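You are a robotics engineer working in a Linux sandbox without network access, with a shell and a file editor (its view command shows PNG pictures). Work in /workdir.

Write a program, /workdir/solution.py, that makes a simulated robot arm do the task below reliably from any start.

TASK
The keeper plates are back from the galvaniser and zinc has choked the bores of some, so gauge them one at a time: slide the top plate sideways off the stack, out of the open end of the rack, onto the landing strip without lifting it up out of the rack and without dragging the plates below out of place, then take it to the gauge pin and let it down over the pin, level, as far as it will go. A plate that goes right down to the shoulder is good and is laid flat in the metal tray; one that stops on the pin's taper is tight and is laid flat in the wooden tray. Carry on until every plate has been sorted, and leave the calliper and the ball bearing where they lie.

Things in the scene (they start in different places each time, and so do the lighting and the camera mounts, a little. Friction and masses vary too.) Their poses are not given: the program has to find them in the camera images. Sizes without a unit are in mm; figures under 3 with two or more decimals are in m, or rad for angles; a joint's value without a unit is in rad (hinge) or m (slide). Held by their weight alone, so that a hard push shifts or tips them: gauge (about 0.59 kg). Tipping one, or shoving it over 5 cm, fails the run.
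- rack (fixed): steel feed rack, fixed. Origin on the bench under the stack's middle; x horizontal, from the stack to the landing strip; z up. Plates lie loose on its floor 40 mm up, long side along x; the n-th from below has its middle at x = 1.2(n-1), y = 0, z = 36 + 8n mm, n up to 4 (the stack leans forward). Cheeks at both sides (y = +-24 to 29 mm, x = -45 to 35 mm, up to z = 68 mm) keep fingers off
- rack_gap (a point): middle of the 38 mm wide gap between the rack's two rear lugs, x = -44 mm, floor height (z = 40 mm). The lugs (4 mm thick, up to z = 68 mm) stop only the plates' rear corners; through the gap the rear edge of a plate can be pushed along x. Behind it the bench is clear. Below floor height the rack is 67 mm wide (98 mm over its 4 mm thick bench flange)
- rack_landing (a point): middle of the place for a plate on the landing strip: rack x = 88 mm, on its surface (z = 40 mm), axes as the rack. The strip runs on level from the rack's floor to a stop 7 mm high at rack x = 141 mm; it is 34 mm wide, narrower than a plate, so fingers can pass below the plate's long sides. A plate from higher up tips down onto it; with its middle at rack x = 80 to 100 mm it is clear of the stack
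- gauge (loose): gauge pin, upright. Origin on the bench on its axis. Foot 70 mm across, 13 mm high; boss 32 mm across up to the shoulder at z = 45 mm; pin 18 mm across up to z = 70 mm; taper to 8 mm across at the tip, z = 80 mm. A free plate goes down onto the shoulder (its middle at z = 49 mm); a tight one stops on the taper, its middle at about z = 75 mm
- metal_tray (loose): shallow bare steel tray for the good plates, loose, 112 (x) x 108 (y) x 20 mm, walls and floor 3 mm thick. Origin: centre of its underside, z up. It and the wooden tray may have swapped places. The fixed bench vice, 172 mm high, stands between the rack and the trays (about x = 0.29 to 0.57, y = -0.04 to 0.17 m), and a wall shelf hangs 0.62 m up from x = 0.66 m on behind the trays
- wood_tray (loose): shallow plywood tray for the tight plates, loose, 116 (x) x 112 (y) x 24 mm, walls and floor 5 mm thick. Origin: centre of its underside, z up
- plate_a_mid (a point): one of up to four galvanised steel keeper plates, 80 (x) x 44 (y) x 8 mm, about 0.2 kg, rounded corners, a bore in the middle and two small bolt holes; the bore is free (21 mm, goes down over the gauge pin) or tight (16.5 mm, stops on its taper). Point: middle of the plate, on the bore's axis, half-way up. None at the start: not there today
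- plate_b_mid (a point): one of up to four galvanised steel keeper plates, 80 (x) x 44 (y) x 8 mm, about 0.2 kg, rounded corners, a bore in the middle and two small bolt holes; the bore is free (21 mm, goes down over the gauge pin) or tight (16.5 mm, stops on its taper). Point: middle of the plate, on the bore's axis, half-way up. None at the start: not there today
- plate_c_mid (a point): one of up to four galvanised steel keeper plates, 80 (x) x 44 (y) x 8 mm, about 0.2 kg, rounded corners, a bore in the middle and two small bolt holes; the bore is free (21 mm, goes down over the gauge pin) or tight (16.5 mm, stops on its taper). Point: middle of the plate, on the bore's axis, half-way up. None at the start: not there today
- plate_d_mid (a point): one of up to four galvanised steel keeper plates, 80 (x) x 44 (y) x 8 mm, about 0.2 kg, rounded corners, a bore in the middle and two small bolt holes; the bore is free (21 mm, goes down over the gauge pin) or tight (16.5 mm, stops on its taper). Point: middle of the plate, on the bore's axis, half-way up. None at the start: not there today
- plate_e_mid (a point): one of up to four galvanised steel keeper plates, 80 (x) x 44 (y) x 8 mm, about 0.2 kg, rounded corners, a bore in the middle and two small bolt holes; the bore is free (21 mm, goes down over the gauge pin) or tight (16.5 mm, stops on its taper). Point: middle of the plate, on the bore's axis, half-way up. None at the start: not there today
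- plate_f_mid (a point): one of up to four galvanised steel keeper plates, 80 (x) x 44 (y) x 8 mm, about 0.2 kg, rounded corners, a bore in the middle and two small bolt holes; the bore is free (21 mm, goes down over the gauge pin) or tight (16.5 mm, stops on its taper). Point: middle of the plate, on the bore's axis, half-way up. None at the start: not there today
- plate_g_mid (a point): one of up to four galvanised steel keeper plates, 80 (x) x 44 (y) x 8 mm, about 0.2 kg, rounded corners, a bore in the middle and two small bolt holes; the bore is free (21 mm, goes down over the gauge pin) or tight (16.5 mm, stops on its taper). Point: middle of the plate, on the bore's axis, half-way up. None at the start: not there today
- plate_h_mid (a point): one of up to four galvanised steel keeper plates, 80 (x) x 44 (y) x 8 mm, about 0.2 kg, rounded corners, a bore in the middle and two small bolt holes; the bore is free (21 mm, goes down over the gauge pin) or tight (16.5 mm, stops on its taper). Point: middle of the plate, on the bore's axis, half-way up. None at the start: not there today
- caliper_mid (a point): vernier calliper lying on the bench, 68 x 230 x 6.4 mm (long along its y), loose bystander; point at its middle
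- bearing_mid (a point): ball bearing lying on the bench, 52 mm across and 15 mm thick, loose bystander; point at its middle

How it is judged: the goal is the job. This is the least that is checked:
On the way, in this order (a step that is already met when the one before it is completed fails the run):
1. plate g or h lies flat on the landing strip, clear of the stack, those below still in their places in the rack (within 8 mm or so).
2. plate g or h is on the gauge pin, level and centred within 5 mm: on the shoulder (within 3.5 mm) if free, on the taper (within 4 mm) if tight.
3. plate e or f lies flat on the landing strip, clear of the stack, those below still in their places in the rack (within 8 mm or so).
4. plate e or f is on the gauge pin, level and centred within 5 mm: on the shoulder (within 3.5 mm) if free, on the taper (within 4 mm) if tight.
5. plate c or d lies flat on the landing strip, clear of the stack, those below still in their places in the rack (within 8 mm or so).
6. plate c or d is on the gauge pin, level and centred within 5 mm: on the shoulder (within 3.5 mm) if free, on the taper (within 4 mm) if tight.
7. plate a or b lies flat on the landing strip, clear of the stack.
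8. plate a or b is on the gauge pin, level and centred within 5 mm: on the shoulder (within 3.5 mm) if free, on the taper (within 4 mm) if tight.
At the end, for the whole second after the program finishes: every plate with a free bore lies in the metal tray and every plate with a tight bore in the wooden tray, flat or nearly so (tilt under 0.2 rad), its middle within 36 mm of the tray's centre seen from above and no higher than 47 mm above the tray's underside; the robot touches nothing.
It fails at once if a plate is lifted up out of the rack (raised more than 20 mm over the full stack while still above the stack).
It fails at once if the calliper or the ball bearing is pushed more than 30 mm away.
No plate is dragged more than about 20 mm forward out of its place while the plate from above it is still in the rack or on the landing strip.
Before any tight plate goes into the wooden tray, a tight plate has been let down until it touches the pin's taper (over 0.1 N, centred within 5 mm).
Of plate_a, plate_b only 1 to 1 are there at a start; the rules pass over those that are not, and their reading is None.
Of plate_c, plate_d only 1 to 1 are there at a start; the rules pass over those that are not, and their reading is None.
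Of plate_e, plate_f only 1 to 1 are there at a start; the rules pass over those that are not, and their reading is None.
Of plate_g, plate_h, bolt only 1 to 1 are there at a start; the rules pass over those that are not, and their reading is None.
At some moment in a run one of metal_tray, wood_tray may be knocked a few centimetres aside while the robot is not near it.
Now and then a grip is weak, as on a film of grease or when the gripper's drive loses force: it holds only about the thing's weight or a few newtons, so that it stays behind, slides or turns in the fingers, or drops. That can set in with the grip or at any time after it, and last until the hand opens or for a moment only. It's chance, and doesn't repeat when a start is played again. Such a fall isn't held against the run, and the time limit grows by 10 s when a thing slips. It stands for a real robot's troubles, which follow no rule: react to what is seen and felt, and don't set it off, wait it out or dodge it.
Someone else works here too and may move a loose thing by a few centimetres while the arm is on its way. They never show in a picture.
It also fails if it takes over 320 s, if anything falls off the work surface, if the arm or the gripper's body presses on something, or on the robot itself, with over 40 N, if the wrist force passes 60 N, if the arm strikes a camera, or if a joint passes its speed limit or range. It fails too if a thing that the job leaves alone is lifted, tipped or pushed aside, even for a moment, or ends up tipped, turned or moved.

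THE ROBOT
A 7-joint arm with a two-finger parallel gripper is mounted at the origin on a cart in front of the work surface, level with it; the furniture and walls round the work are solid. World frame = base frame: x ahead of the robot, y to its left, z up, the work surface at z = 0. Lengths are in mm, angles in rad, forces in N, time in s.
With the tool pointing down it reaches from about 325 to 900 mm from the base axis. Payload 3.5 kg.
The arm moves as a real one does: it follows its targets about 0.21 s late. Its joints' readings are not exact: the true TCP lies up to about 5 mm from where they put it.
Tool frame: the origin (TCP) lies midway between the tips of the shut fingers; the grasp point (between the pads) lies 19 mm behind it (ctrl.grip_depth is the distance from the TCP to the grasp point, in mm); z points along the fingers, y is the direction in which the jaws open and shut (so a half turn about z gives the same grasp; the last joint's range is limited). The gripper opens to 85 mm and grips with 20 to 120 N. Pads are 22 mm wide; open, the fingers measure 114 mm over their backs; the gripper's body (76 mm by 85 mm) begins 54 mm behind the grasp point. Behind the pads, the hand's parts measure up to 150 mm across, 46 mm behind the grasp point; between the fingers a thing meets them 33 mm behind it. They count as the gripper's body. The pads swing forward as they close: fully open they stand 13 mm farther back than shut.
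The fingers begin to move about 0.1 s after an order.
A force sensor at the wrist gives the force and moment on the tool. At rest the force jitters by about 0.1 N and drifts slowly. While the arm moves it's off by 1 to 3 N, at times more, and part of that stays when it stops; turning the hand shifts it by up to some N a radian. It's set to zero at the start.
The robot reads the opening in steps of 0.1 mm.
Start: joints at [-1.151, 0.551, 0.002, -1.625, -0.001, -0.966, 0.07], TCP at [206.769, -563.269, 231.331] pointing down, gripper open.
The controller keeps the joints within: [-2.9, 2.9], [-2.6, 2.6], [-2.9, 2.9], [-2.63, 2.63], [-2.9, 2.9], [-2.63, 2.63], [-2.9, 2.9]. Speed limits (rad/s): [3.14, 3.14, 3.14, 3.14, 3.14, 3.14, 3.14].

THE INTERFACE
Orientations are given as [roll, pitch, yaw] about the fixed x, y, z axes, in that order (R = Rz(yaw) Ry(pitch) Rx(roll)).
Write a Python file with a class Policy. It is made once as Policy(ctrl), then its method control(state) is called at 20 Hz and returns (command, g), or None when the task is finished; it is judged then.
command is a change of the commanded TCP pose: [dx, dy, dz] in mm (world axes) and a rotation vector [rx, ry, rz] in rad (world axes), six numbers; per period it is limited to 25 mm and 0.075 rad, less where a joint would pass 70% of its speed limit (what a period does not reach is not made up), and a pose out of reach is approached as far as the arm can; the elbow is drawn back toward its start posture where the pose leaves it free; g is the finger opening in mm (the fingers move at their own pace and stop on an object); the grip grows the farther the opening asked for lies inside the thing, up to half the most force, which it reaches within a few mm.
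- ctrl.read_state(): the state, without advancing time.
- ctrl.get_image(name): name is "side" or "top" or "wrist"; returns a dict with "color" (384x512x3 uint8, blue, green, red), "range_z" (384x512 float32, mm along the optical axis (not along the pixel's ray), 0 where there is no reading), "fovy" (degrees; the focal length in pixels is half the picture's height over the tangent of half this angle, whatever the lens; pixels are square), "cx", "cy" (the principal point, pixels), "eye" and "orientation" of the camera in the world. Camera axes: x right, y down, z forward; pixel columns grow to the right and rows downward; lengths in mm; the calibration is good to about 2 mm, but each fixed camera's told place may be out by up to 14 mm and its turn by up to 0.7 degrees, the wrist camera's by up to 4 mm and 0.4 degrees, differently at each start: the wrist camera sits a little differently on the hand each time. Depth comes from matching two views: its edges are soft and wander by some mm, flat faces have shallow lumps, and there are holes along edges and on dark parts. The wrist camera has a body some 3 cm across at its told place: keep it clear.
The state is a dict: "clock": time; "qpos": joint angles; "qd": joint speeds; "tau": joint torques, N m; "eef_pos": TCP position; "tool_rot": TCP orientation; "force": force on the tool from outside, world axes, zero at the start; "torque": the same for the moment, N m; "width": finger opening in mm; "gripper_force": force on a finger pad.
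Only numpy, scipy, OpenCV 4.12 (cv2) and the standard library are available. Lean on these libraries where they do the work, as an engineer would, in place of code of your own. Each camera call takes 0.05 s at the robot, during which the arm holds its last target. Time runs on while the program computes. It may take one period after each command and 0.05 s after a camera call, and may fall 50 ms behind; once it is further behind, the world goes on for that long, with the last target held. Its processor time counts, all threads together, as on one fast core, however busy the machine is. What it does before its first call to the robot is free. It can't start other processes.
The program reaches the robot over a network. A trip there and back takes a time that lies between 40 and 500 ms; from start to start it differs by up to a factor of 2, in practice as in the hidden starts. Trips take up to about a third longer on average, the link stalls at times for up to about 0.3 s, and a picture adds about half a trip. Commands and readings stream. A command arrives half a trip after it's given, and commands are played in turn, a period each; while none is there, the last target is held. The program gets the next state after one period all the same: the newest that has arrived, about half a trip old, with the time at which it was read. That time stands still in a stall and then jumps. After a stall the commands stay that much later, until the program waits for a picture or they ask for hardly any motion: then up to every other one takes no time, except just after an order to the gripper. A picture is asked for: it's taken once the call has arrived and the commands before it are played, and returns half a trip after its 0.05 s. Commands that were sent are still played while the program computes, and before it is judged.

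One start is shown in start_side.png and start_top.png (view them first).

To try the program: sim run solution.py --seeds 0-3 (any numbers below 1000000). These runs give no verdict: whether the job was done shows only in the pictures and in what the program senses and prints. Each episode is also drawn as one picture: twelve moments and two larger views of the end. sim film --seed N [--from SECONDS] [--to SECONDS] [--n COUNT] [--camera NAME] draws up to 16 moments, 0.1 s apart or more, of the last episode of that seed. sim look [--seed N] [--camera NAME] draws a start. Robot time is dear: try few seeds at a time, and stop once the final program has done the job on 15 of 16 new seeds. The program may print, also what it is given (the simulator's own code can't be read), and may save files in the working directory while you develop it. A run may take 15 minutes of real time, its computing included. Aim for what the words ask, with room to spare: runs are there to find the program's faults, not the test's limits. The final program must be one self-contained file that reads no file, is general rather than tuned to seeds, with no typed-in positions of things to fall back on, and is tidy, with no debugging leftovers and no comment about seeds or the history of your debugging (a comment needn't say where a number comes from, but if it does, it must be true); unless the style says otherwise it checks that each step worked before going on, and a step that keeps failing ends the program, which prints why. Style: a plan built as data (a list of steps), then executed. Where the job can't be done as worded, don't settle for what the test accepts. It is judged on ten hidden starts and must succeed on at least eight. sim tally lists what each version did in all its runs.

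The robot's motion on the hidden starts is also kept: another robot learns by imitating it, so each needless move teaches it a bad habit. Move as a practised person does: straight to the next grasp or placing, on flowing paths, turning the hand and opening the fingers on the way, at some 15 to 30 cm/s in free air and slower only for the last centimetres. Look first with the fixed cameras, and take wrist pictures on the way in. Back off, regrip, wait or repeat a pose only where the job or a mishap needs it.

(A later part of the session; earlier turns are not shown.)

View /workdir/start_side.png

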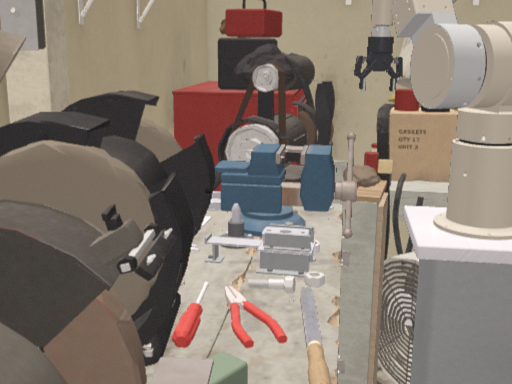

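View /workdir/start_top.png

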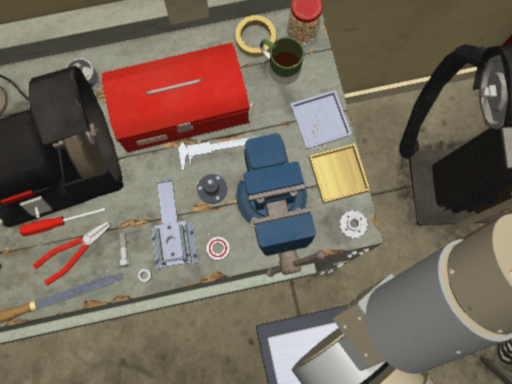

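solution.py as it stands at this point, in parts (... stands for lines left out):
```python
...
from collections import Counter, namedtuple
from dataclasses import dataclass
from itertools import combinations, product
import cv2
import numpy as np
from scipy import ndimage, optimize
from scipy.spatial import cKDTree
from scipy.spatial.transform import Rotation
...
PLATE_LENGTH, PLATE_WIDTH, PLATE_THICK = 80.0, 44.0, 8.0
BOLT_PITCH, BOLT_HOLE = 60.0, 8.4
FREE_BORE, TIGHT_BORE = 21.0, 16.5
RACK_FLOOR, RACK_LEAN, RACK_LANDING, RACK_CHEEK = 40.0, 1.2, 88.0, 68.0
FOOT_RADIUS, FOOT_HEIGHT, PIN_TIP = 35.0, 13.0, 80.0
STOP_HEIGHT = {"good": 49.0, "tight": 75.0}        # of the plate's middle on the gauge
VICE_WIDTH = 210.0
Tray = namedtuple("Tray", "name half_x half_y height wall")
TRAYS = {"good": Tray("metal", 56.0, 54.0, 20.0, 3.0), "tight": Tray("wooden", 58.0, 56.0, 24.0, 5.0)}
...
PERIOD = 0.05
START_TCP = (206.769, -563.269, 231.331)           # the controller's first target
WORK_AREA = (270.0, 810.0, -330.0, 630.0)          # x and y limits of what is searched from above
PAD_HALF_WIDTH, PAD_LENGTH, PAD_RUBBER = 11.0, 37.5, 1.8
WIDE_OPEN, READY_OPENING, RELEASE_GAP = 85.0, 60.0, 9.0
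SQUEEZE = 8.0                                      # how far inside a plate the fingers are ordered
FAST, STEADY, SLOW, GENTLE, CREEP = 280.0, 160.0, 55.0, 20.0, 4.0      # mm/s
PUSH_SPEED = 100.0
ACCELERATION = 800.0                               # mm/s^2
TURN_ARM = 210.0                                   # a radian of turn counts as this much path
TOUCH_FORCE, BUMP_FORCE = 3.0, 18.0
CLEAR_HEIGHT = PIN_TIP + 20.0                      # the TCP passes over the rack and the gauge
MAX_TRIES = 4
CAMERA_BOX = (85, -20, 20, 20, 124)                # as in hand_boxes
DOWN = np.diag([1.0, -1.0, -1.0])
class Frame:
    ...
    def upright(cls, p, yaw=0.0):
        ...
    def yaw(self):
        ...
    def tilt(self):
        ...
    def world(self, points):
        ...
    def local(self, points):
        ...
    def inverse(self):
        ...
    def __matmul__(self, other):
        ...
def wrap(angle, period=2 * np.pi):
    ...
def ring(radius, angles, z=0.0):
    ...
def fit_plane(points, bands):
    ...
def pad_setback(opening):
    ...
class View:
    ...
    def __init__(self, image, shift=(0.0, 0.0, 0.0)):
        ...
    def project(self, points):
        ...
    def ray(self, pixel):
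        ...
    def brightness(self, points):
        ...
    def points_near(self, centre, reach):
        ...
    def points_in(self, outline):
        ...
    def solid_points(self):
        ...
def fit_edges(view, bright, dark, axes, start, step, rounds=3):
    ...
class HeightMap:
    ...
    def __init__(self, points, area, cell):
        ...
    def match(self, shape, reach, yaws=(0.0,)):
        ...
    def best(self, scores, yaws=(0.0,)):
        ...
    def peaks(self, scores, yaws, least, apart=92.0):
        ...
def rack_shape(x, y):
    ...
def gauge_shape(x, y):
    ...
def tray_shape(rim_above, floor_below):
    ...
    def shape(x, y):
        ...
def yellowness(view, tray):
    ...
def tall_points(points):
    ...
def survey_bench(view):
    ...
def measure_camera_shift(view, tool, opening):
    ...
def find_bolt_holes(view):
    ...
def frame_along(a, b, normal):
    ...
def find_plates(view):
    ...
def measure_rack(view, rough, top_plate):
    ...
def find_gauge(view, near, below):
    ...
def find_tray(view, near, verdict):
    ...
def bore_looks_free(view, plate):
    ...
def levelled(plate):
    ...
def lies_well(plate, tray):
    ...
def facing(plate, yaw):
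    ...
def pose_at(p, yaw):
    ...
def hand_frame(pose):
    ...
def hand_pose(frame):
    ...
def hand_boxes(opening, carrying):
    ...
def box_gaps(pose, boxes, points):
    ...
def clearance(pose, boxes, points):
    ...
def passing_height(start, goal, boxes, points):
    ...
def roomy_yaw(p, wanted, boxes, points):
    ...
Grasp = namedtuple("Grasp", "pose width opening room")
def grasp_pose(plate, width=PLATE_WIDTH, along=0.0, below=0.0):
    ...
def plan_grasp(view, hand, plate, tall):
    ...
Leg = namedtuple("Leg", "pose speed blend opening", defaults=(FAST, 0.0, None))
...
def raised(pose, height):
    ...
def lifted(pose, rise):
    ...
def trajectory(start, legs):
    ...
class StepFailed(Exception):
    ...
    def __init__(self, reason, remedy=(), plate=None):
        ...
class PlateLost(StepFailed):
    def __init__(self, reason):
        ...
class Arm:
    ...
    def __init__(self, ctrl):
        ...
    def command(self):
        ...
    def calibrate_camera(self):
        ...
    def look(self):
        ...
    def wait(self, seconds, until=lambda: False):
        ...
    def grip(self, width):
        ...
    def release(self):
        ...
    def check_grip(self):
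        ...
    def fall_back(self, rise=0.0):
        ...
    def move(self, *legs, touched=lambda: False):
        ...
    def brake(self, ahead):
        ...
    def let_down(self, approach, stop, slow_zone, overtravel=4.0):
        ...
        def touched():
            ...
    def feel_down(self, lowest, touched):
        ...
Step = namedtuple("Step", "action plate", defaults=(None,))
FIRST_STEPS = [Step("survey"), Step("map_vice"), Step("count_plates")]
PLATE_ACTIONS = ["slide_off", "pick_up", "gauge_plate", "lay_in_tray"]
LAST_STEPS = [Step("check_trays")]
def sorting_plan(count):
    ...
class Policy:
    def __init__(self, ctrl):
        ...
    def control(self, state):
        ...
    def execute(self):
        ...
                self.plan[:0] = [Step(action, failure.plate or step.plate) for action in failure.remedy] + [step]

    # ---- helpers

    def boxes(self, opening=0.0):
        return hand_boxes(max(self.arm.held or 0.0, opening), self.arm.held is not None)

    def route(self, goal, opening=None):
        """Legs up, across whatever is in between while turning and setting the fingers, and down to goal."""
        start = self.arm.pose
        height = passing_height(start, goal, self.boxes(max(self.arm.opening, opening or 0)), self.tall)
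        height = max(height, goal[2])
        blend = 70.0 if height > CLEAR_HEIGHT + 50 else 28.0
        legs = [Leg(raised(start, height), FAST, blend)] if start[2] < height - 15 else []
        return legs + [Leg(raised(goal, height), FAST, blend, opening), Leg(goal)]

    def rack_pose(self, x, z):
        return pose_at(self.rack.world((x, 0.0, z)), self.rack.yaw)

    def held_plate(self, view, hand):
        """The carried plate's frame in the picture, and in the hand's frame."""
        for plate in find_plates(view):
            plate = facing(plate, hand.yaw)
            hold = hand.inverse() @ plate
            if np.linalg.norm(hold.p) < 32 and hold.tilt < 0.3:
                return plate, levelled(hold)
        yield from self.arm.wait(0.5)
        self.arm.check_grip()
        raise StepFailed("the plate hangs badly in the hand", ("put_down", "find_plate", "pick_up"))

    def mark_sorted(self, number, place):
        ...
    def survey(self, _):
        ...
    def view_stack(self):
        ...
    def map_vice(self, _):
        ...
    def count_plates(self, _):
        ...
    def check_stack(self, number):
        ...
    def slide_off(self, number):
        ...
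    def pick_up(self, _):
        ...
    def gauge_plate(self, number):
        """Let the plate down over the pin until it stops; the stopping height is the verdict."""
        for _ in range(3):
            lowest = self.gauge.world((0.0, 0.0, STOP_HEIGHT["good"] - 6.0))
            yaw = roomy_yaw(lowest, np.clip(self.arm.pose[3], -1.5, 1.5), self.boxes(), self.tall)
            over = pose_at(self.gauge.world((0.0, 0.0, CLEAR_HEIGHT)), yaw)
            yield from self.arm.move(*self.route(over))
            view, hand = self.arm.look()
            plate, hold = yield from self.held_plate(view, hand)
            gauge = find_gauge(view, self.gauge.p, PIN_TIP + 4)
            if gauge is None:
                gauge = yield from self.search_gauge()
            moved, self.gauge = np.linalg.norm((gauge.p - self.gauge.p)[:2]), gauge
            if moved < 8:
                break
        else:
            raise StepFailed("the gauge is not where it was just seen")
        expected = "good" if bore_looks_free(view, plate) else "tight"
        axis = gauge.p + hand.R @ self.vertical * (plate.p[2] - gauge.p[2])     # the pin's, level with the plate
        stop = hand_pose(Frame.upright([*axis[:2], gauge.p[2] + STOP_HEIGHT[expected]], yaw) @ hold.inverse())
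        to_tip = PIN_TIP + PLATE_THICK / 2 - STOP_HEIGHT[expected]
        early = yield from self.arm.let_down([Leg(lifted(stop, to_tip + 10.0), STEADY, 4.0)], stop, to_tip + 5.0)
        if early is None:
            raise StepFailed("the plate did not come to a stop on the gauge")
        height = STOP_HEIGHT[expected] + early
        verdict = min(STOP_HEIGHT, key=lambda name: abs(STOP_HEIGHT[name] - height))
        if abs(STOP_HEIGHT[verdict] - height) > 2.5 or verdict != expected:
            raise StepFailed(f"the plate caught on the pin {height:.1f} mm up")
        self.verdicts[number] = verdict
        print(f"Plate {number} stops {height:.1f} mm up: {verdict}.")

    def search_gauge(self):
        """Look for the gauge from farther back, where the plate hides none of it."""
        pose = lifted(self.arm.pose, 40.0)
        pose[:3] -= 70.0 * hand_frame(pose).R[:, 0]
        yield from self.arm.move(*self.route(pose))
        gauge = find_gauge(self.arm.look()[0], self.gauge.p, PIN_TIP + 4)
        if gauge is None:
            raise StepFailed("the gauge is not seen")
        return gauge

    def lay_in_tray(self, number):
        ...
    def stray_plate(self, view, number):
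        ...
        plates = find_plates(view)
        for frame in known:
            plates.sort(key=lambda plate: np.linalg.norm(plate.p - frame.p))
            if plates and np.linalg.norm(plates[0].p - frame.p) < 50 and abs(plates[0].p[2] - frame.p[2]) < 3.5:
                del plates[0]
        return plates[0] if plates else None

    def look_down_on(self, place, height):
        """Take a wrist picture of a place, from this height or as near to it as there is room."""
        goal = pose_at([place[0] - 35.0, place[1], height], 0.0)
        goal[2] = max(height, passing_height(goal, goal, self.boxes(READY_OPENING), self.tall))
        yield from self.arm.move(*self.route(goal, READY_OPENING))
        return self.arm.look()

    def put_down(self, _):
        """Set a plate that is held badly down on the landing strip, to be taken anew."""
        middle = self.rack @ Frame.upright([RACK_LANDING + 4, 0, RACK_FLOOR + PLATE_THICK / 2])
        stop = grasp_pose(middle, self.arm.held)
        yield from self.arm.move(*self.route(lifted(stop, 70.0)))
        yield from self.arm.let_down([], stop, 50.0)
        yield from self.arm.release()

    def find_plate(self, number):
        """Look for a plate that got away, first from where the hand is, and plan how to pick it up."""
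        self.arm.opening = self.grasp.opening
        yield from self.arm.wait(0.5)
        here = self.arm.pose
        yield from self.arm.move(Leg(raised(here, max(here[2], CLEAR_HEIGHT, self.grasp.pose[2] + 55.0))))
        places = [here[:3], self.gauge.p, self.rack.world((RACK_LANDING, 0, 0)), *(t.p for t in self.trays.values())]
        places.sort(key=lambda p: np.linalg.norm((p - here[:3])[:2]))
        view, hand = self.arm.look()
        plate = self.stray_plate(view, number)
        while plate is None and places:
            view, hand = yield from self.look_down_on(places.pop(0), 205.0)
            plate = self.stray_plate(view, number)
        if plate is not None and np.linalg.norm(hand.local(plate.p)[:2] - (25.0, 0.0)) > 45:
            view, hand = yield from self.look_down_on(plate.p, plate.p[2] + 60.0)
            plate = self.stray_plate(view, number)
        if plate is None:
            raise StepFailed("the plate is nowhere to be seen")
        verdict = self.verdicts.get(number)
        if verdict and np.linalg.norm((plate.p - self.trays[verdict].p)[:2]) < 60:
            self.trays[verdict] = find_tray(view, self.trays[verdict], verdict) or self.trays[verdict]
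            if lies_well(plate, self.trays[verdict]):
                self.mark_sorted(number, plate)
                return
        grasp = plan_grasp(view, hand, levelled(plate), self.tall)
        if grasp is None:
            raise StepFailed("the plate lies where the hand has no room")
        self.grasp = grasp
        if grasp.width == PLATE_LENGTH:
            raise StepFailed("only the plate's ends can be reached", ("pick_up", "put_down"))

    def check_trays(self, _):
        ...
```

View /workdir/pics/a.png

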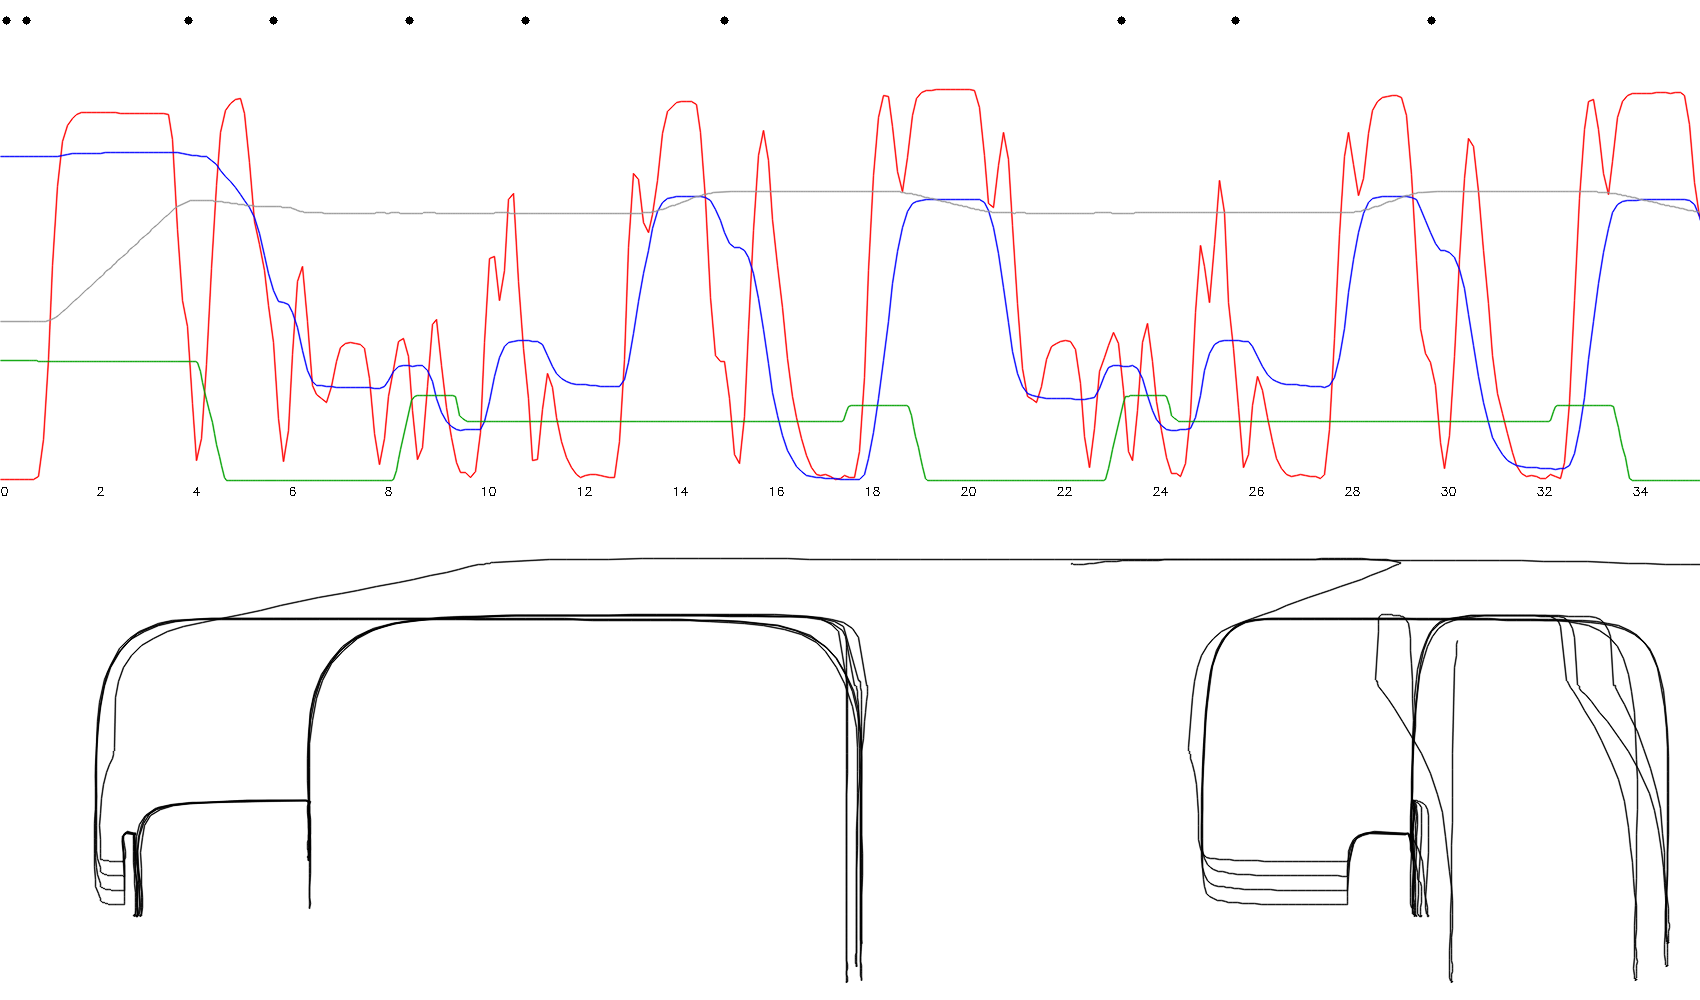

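```bash
cd /workdir; sim film --seed 12 --from 11 --to 13.1 --n 8 --camera wrist; sim film --seed 12 --from 11 --to 13.1 --n 8 --camera side
cat >> dev/hook.py <<'E'
_bl=bore_looks_free
def bore_looks_free(v,p):
    r=_bl(v,p); print('  bore free?',r); return r
_ctl=Policy.control
def ctl(s,st):
    if np.linalg.norm(st['force'])>14 and not getattr(s,'dumped',0):
        s.dumped=1; pickle.dump(dict(log=s.log,pics=s.cc.pics,shift=s.arm.camera_shift,mount=(s.arm.mount.p,s.arm.mount.R),rack=(s.rack.p,s.rack.yaw),tall=s.tall),open(f'/workdir/data/crash.pkl','wb'))
    return _ctl(s,st)
Policy.control=ctl
E
ls -t pics | head -3
```

```text
picture: /workdir/pics/part_1_12.png
picture: /workdir/pics/part_2_12.png
part_2_12.png
part_1_12.png
a.png
```

View /workdir/pics/part_1_12.png

View /workdir/pics/part_2_12.png

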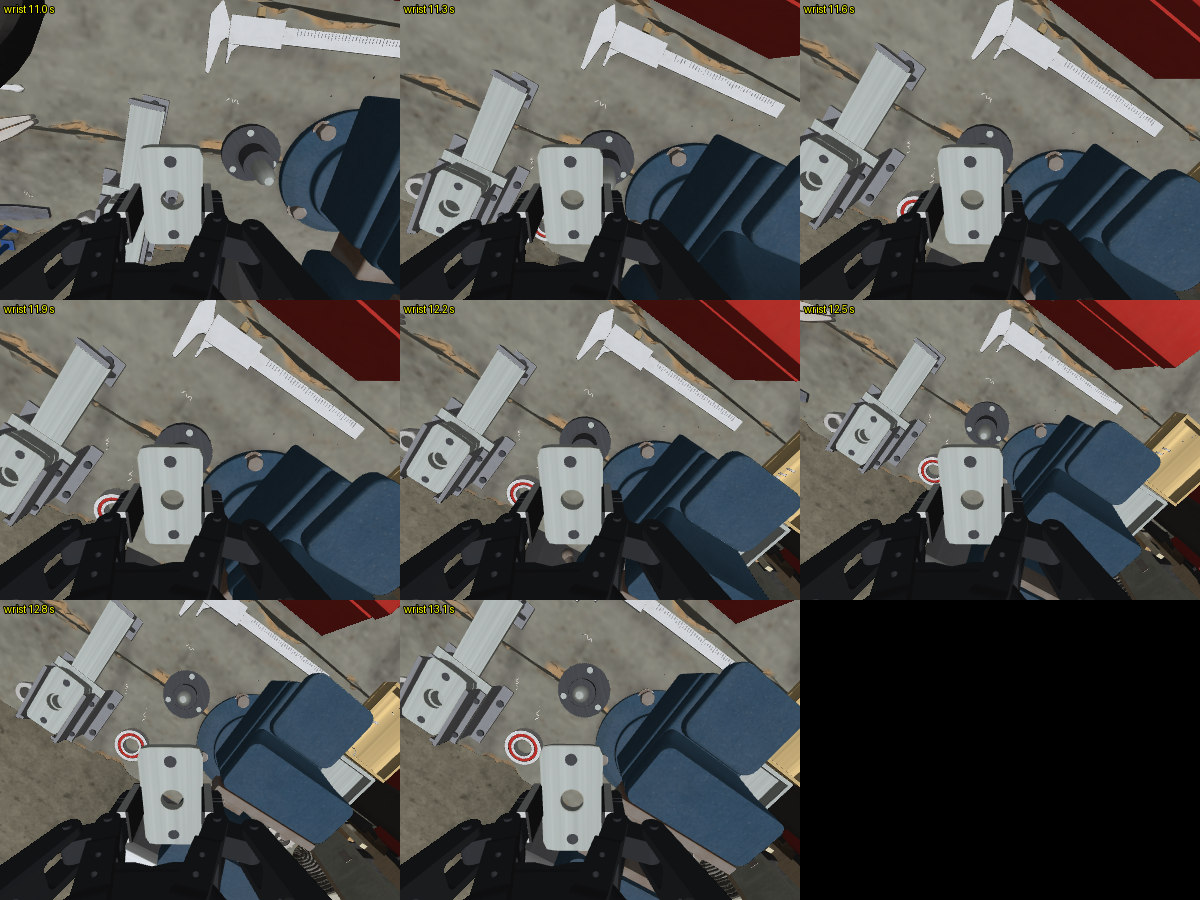

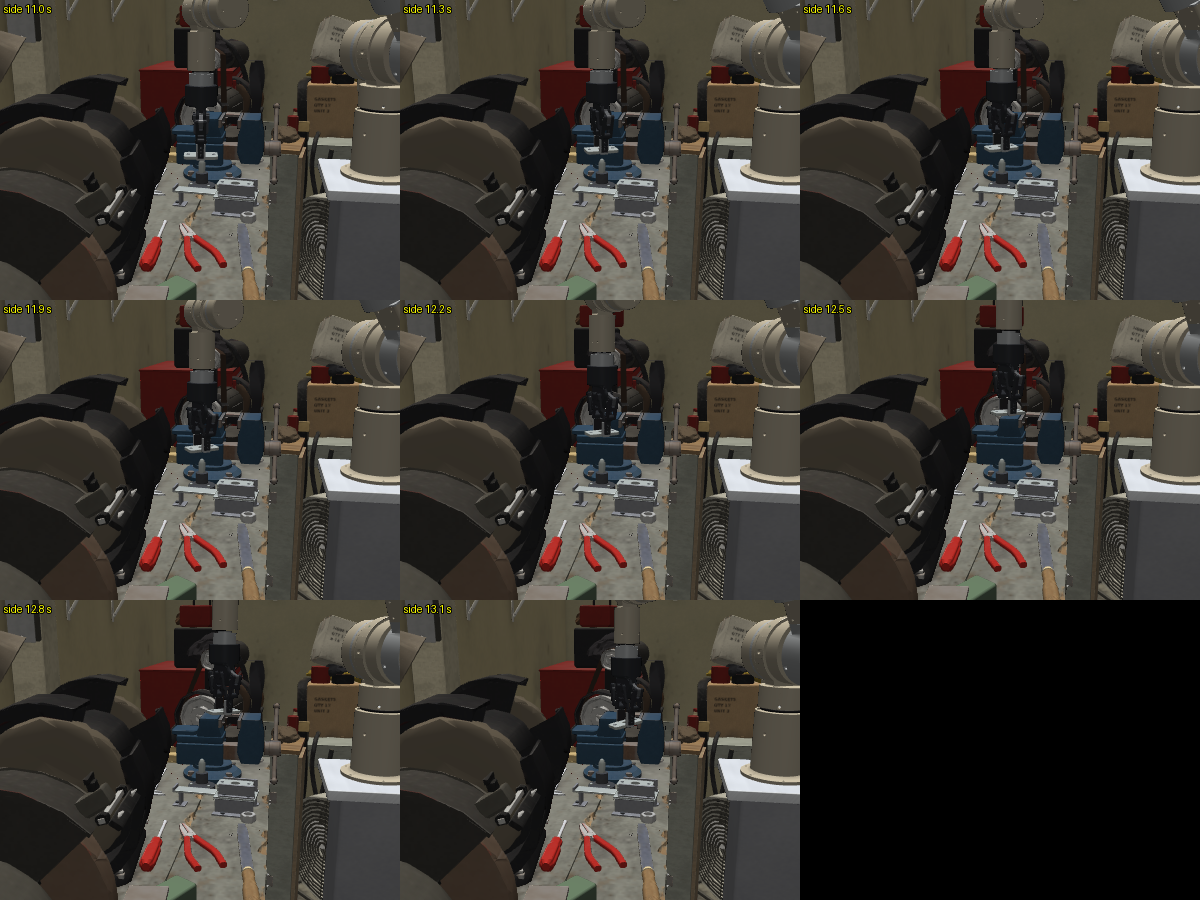

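```bash
cd /workdir; python3 - <<'E'
s=open('solution.py').read()
def R(a,b):
    global s
    assert s.count(a)==1,a
    s=s.replace(a,b)
def RB(a,b,new):
    global s
    i=s.index(a);j=s.index(b,i);s=s[:i]+new+s[j:]
RB("    def route(self","    def rack_pose",'''    def route(self, goal, opening=None):
        """Legs up, across whatever is in between while turning and setting the fingers, and down to goal.

        Where the hand would have no room at the goal, the last leg stays up."""
        start, boxes = self.arm.pose, self.boxes(max(self.arm.opening, opening or 0.0))
        height = max(passing_height(start, goal, boxes, self.tall), goal[2])
        if clearance(goal, boxes, self.tall) < 5:
            goal = raised(goal, height)
        blend = 70.0 if height > CLEAR_HEIGHT + 50 else 28.0
        legs = [Leg(raised(start, height), FAST, blend)] if start[2] < height - 15 else []
        return legs + [Leg(raised(goal, height), FAST, blend, opening), Leg(goal)]

    def look_down_on(self, place, height, opening=None):
        """Take a wrist picture of a place, from this height or as near to it as there is room."""
        yield from self.arm.move(*self.route(pose_at([place[0] - 35.0, place[1], height], 0.0), opening))
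        return self.arm.look()

''')
RB('''    def look_down_on(self, place, height):''',"    def put_down","")
R("places.pop(0), 205.0)","places.pop(0), 205.0, READY_OPENING)")
R("plate.p[2] + 60.0)","max(CLEAR_HEIGHT, plate.p[2] + 60.0), READY_OPENING)")
RB('''        """Look for the gauge from farther back''',"        if gauge is None:",'''        """Look for the gauge from higher up and farther back, where the plate hides little of it."""
        view, _ = yield from self.look_down_on(self.gauge.p - (20.0, 0.0, 0.0), 190.0)
        gauge = find_gauge(view, self.gauge.p, PIN_TIP + 4)
''')
open('solution.py','w').write(s)
E
cat solution.py dev/hook.py > dev/run.py; cat >> dev/run.py <<'E'
def _s(self):
    self.plan=[]; raise KeyError('stop')
    yield
_P.search_gauge=_s
E
sim run dev/run.py --seeds 12 | grep -v -e File -e '\^'; ls -t data | head -2
```

```text
seed 12: ran (13.12 s, 0.25 s of it while the program computed)
  peaks (forces smoothed over 0.04 s; joint_speed as a share of its limit): {'wrist_N': 7.51, 'joint_speed': 0.34}
  printed:
      gauge [472.29 201.71  -3.11]
    4 plates in the rack.
      gauge [473.01 203.88  -2.63]
      8.6 pick at rack [82.91 -2.33 37.03] [-0.  0.  0.] (44.0, 60.0, inf)
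      hold [-0.03  0.05  6.25] -0.001 0.003 F 61.6 42.12 yaw 0.6
      gauge None
    Traceback (most recent call last):
    KeyError: 'stop'
    
    saved r16
seed 12 drawn, picture: /workdir/pics/film_34_12.png
1 run
r16.pkl
r15.pkl
```

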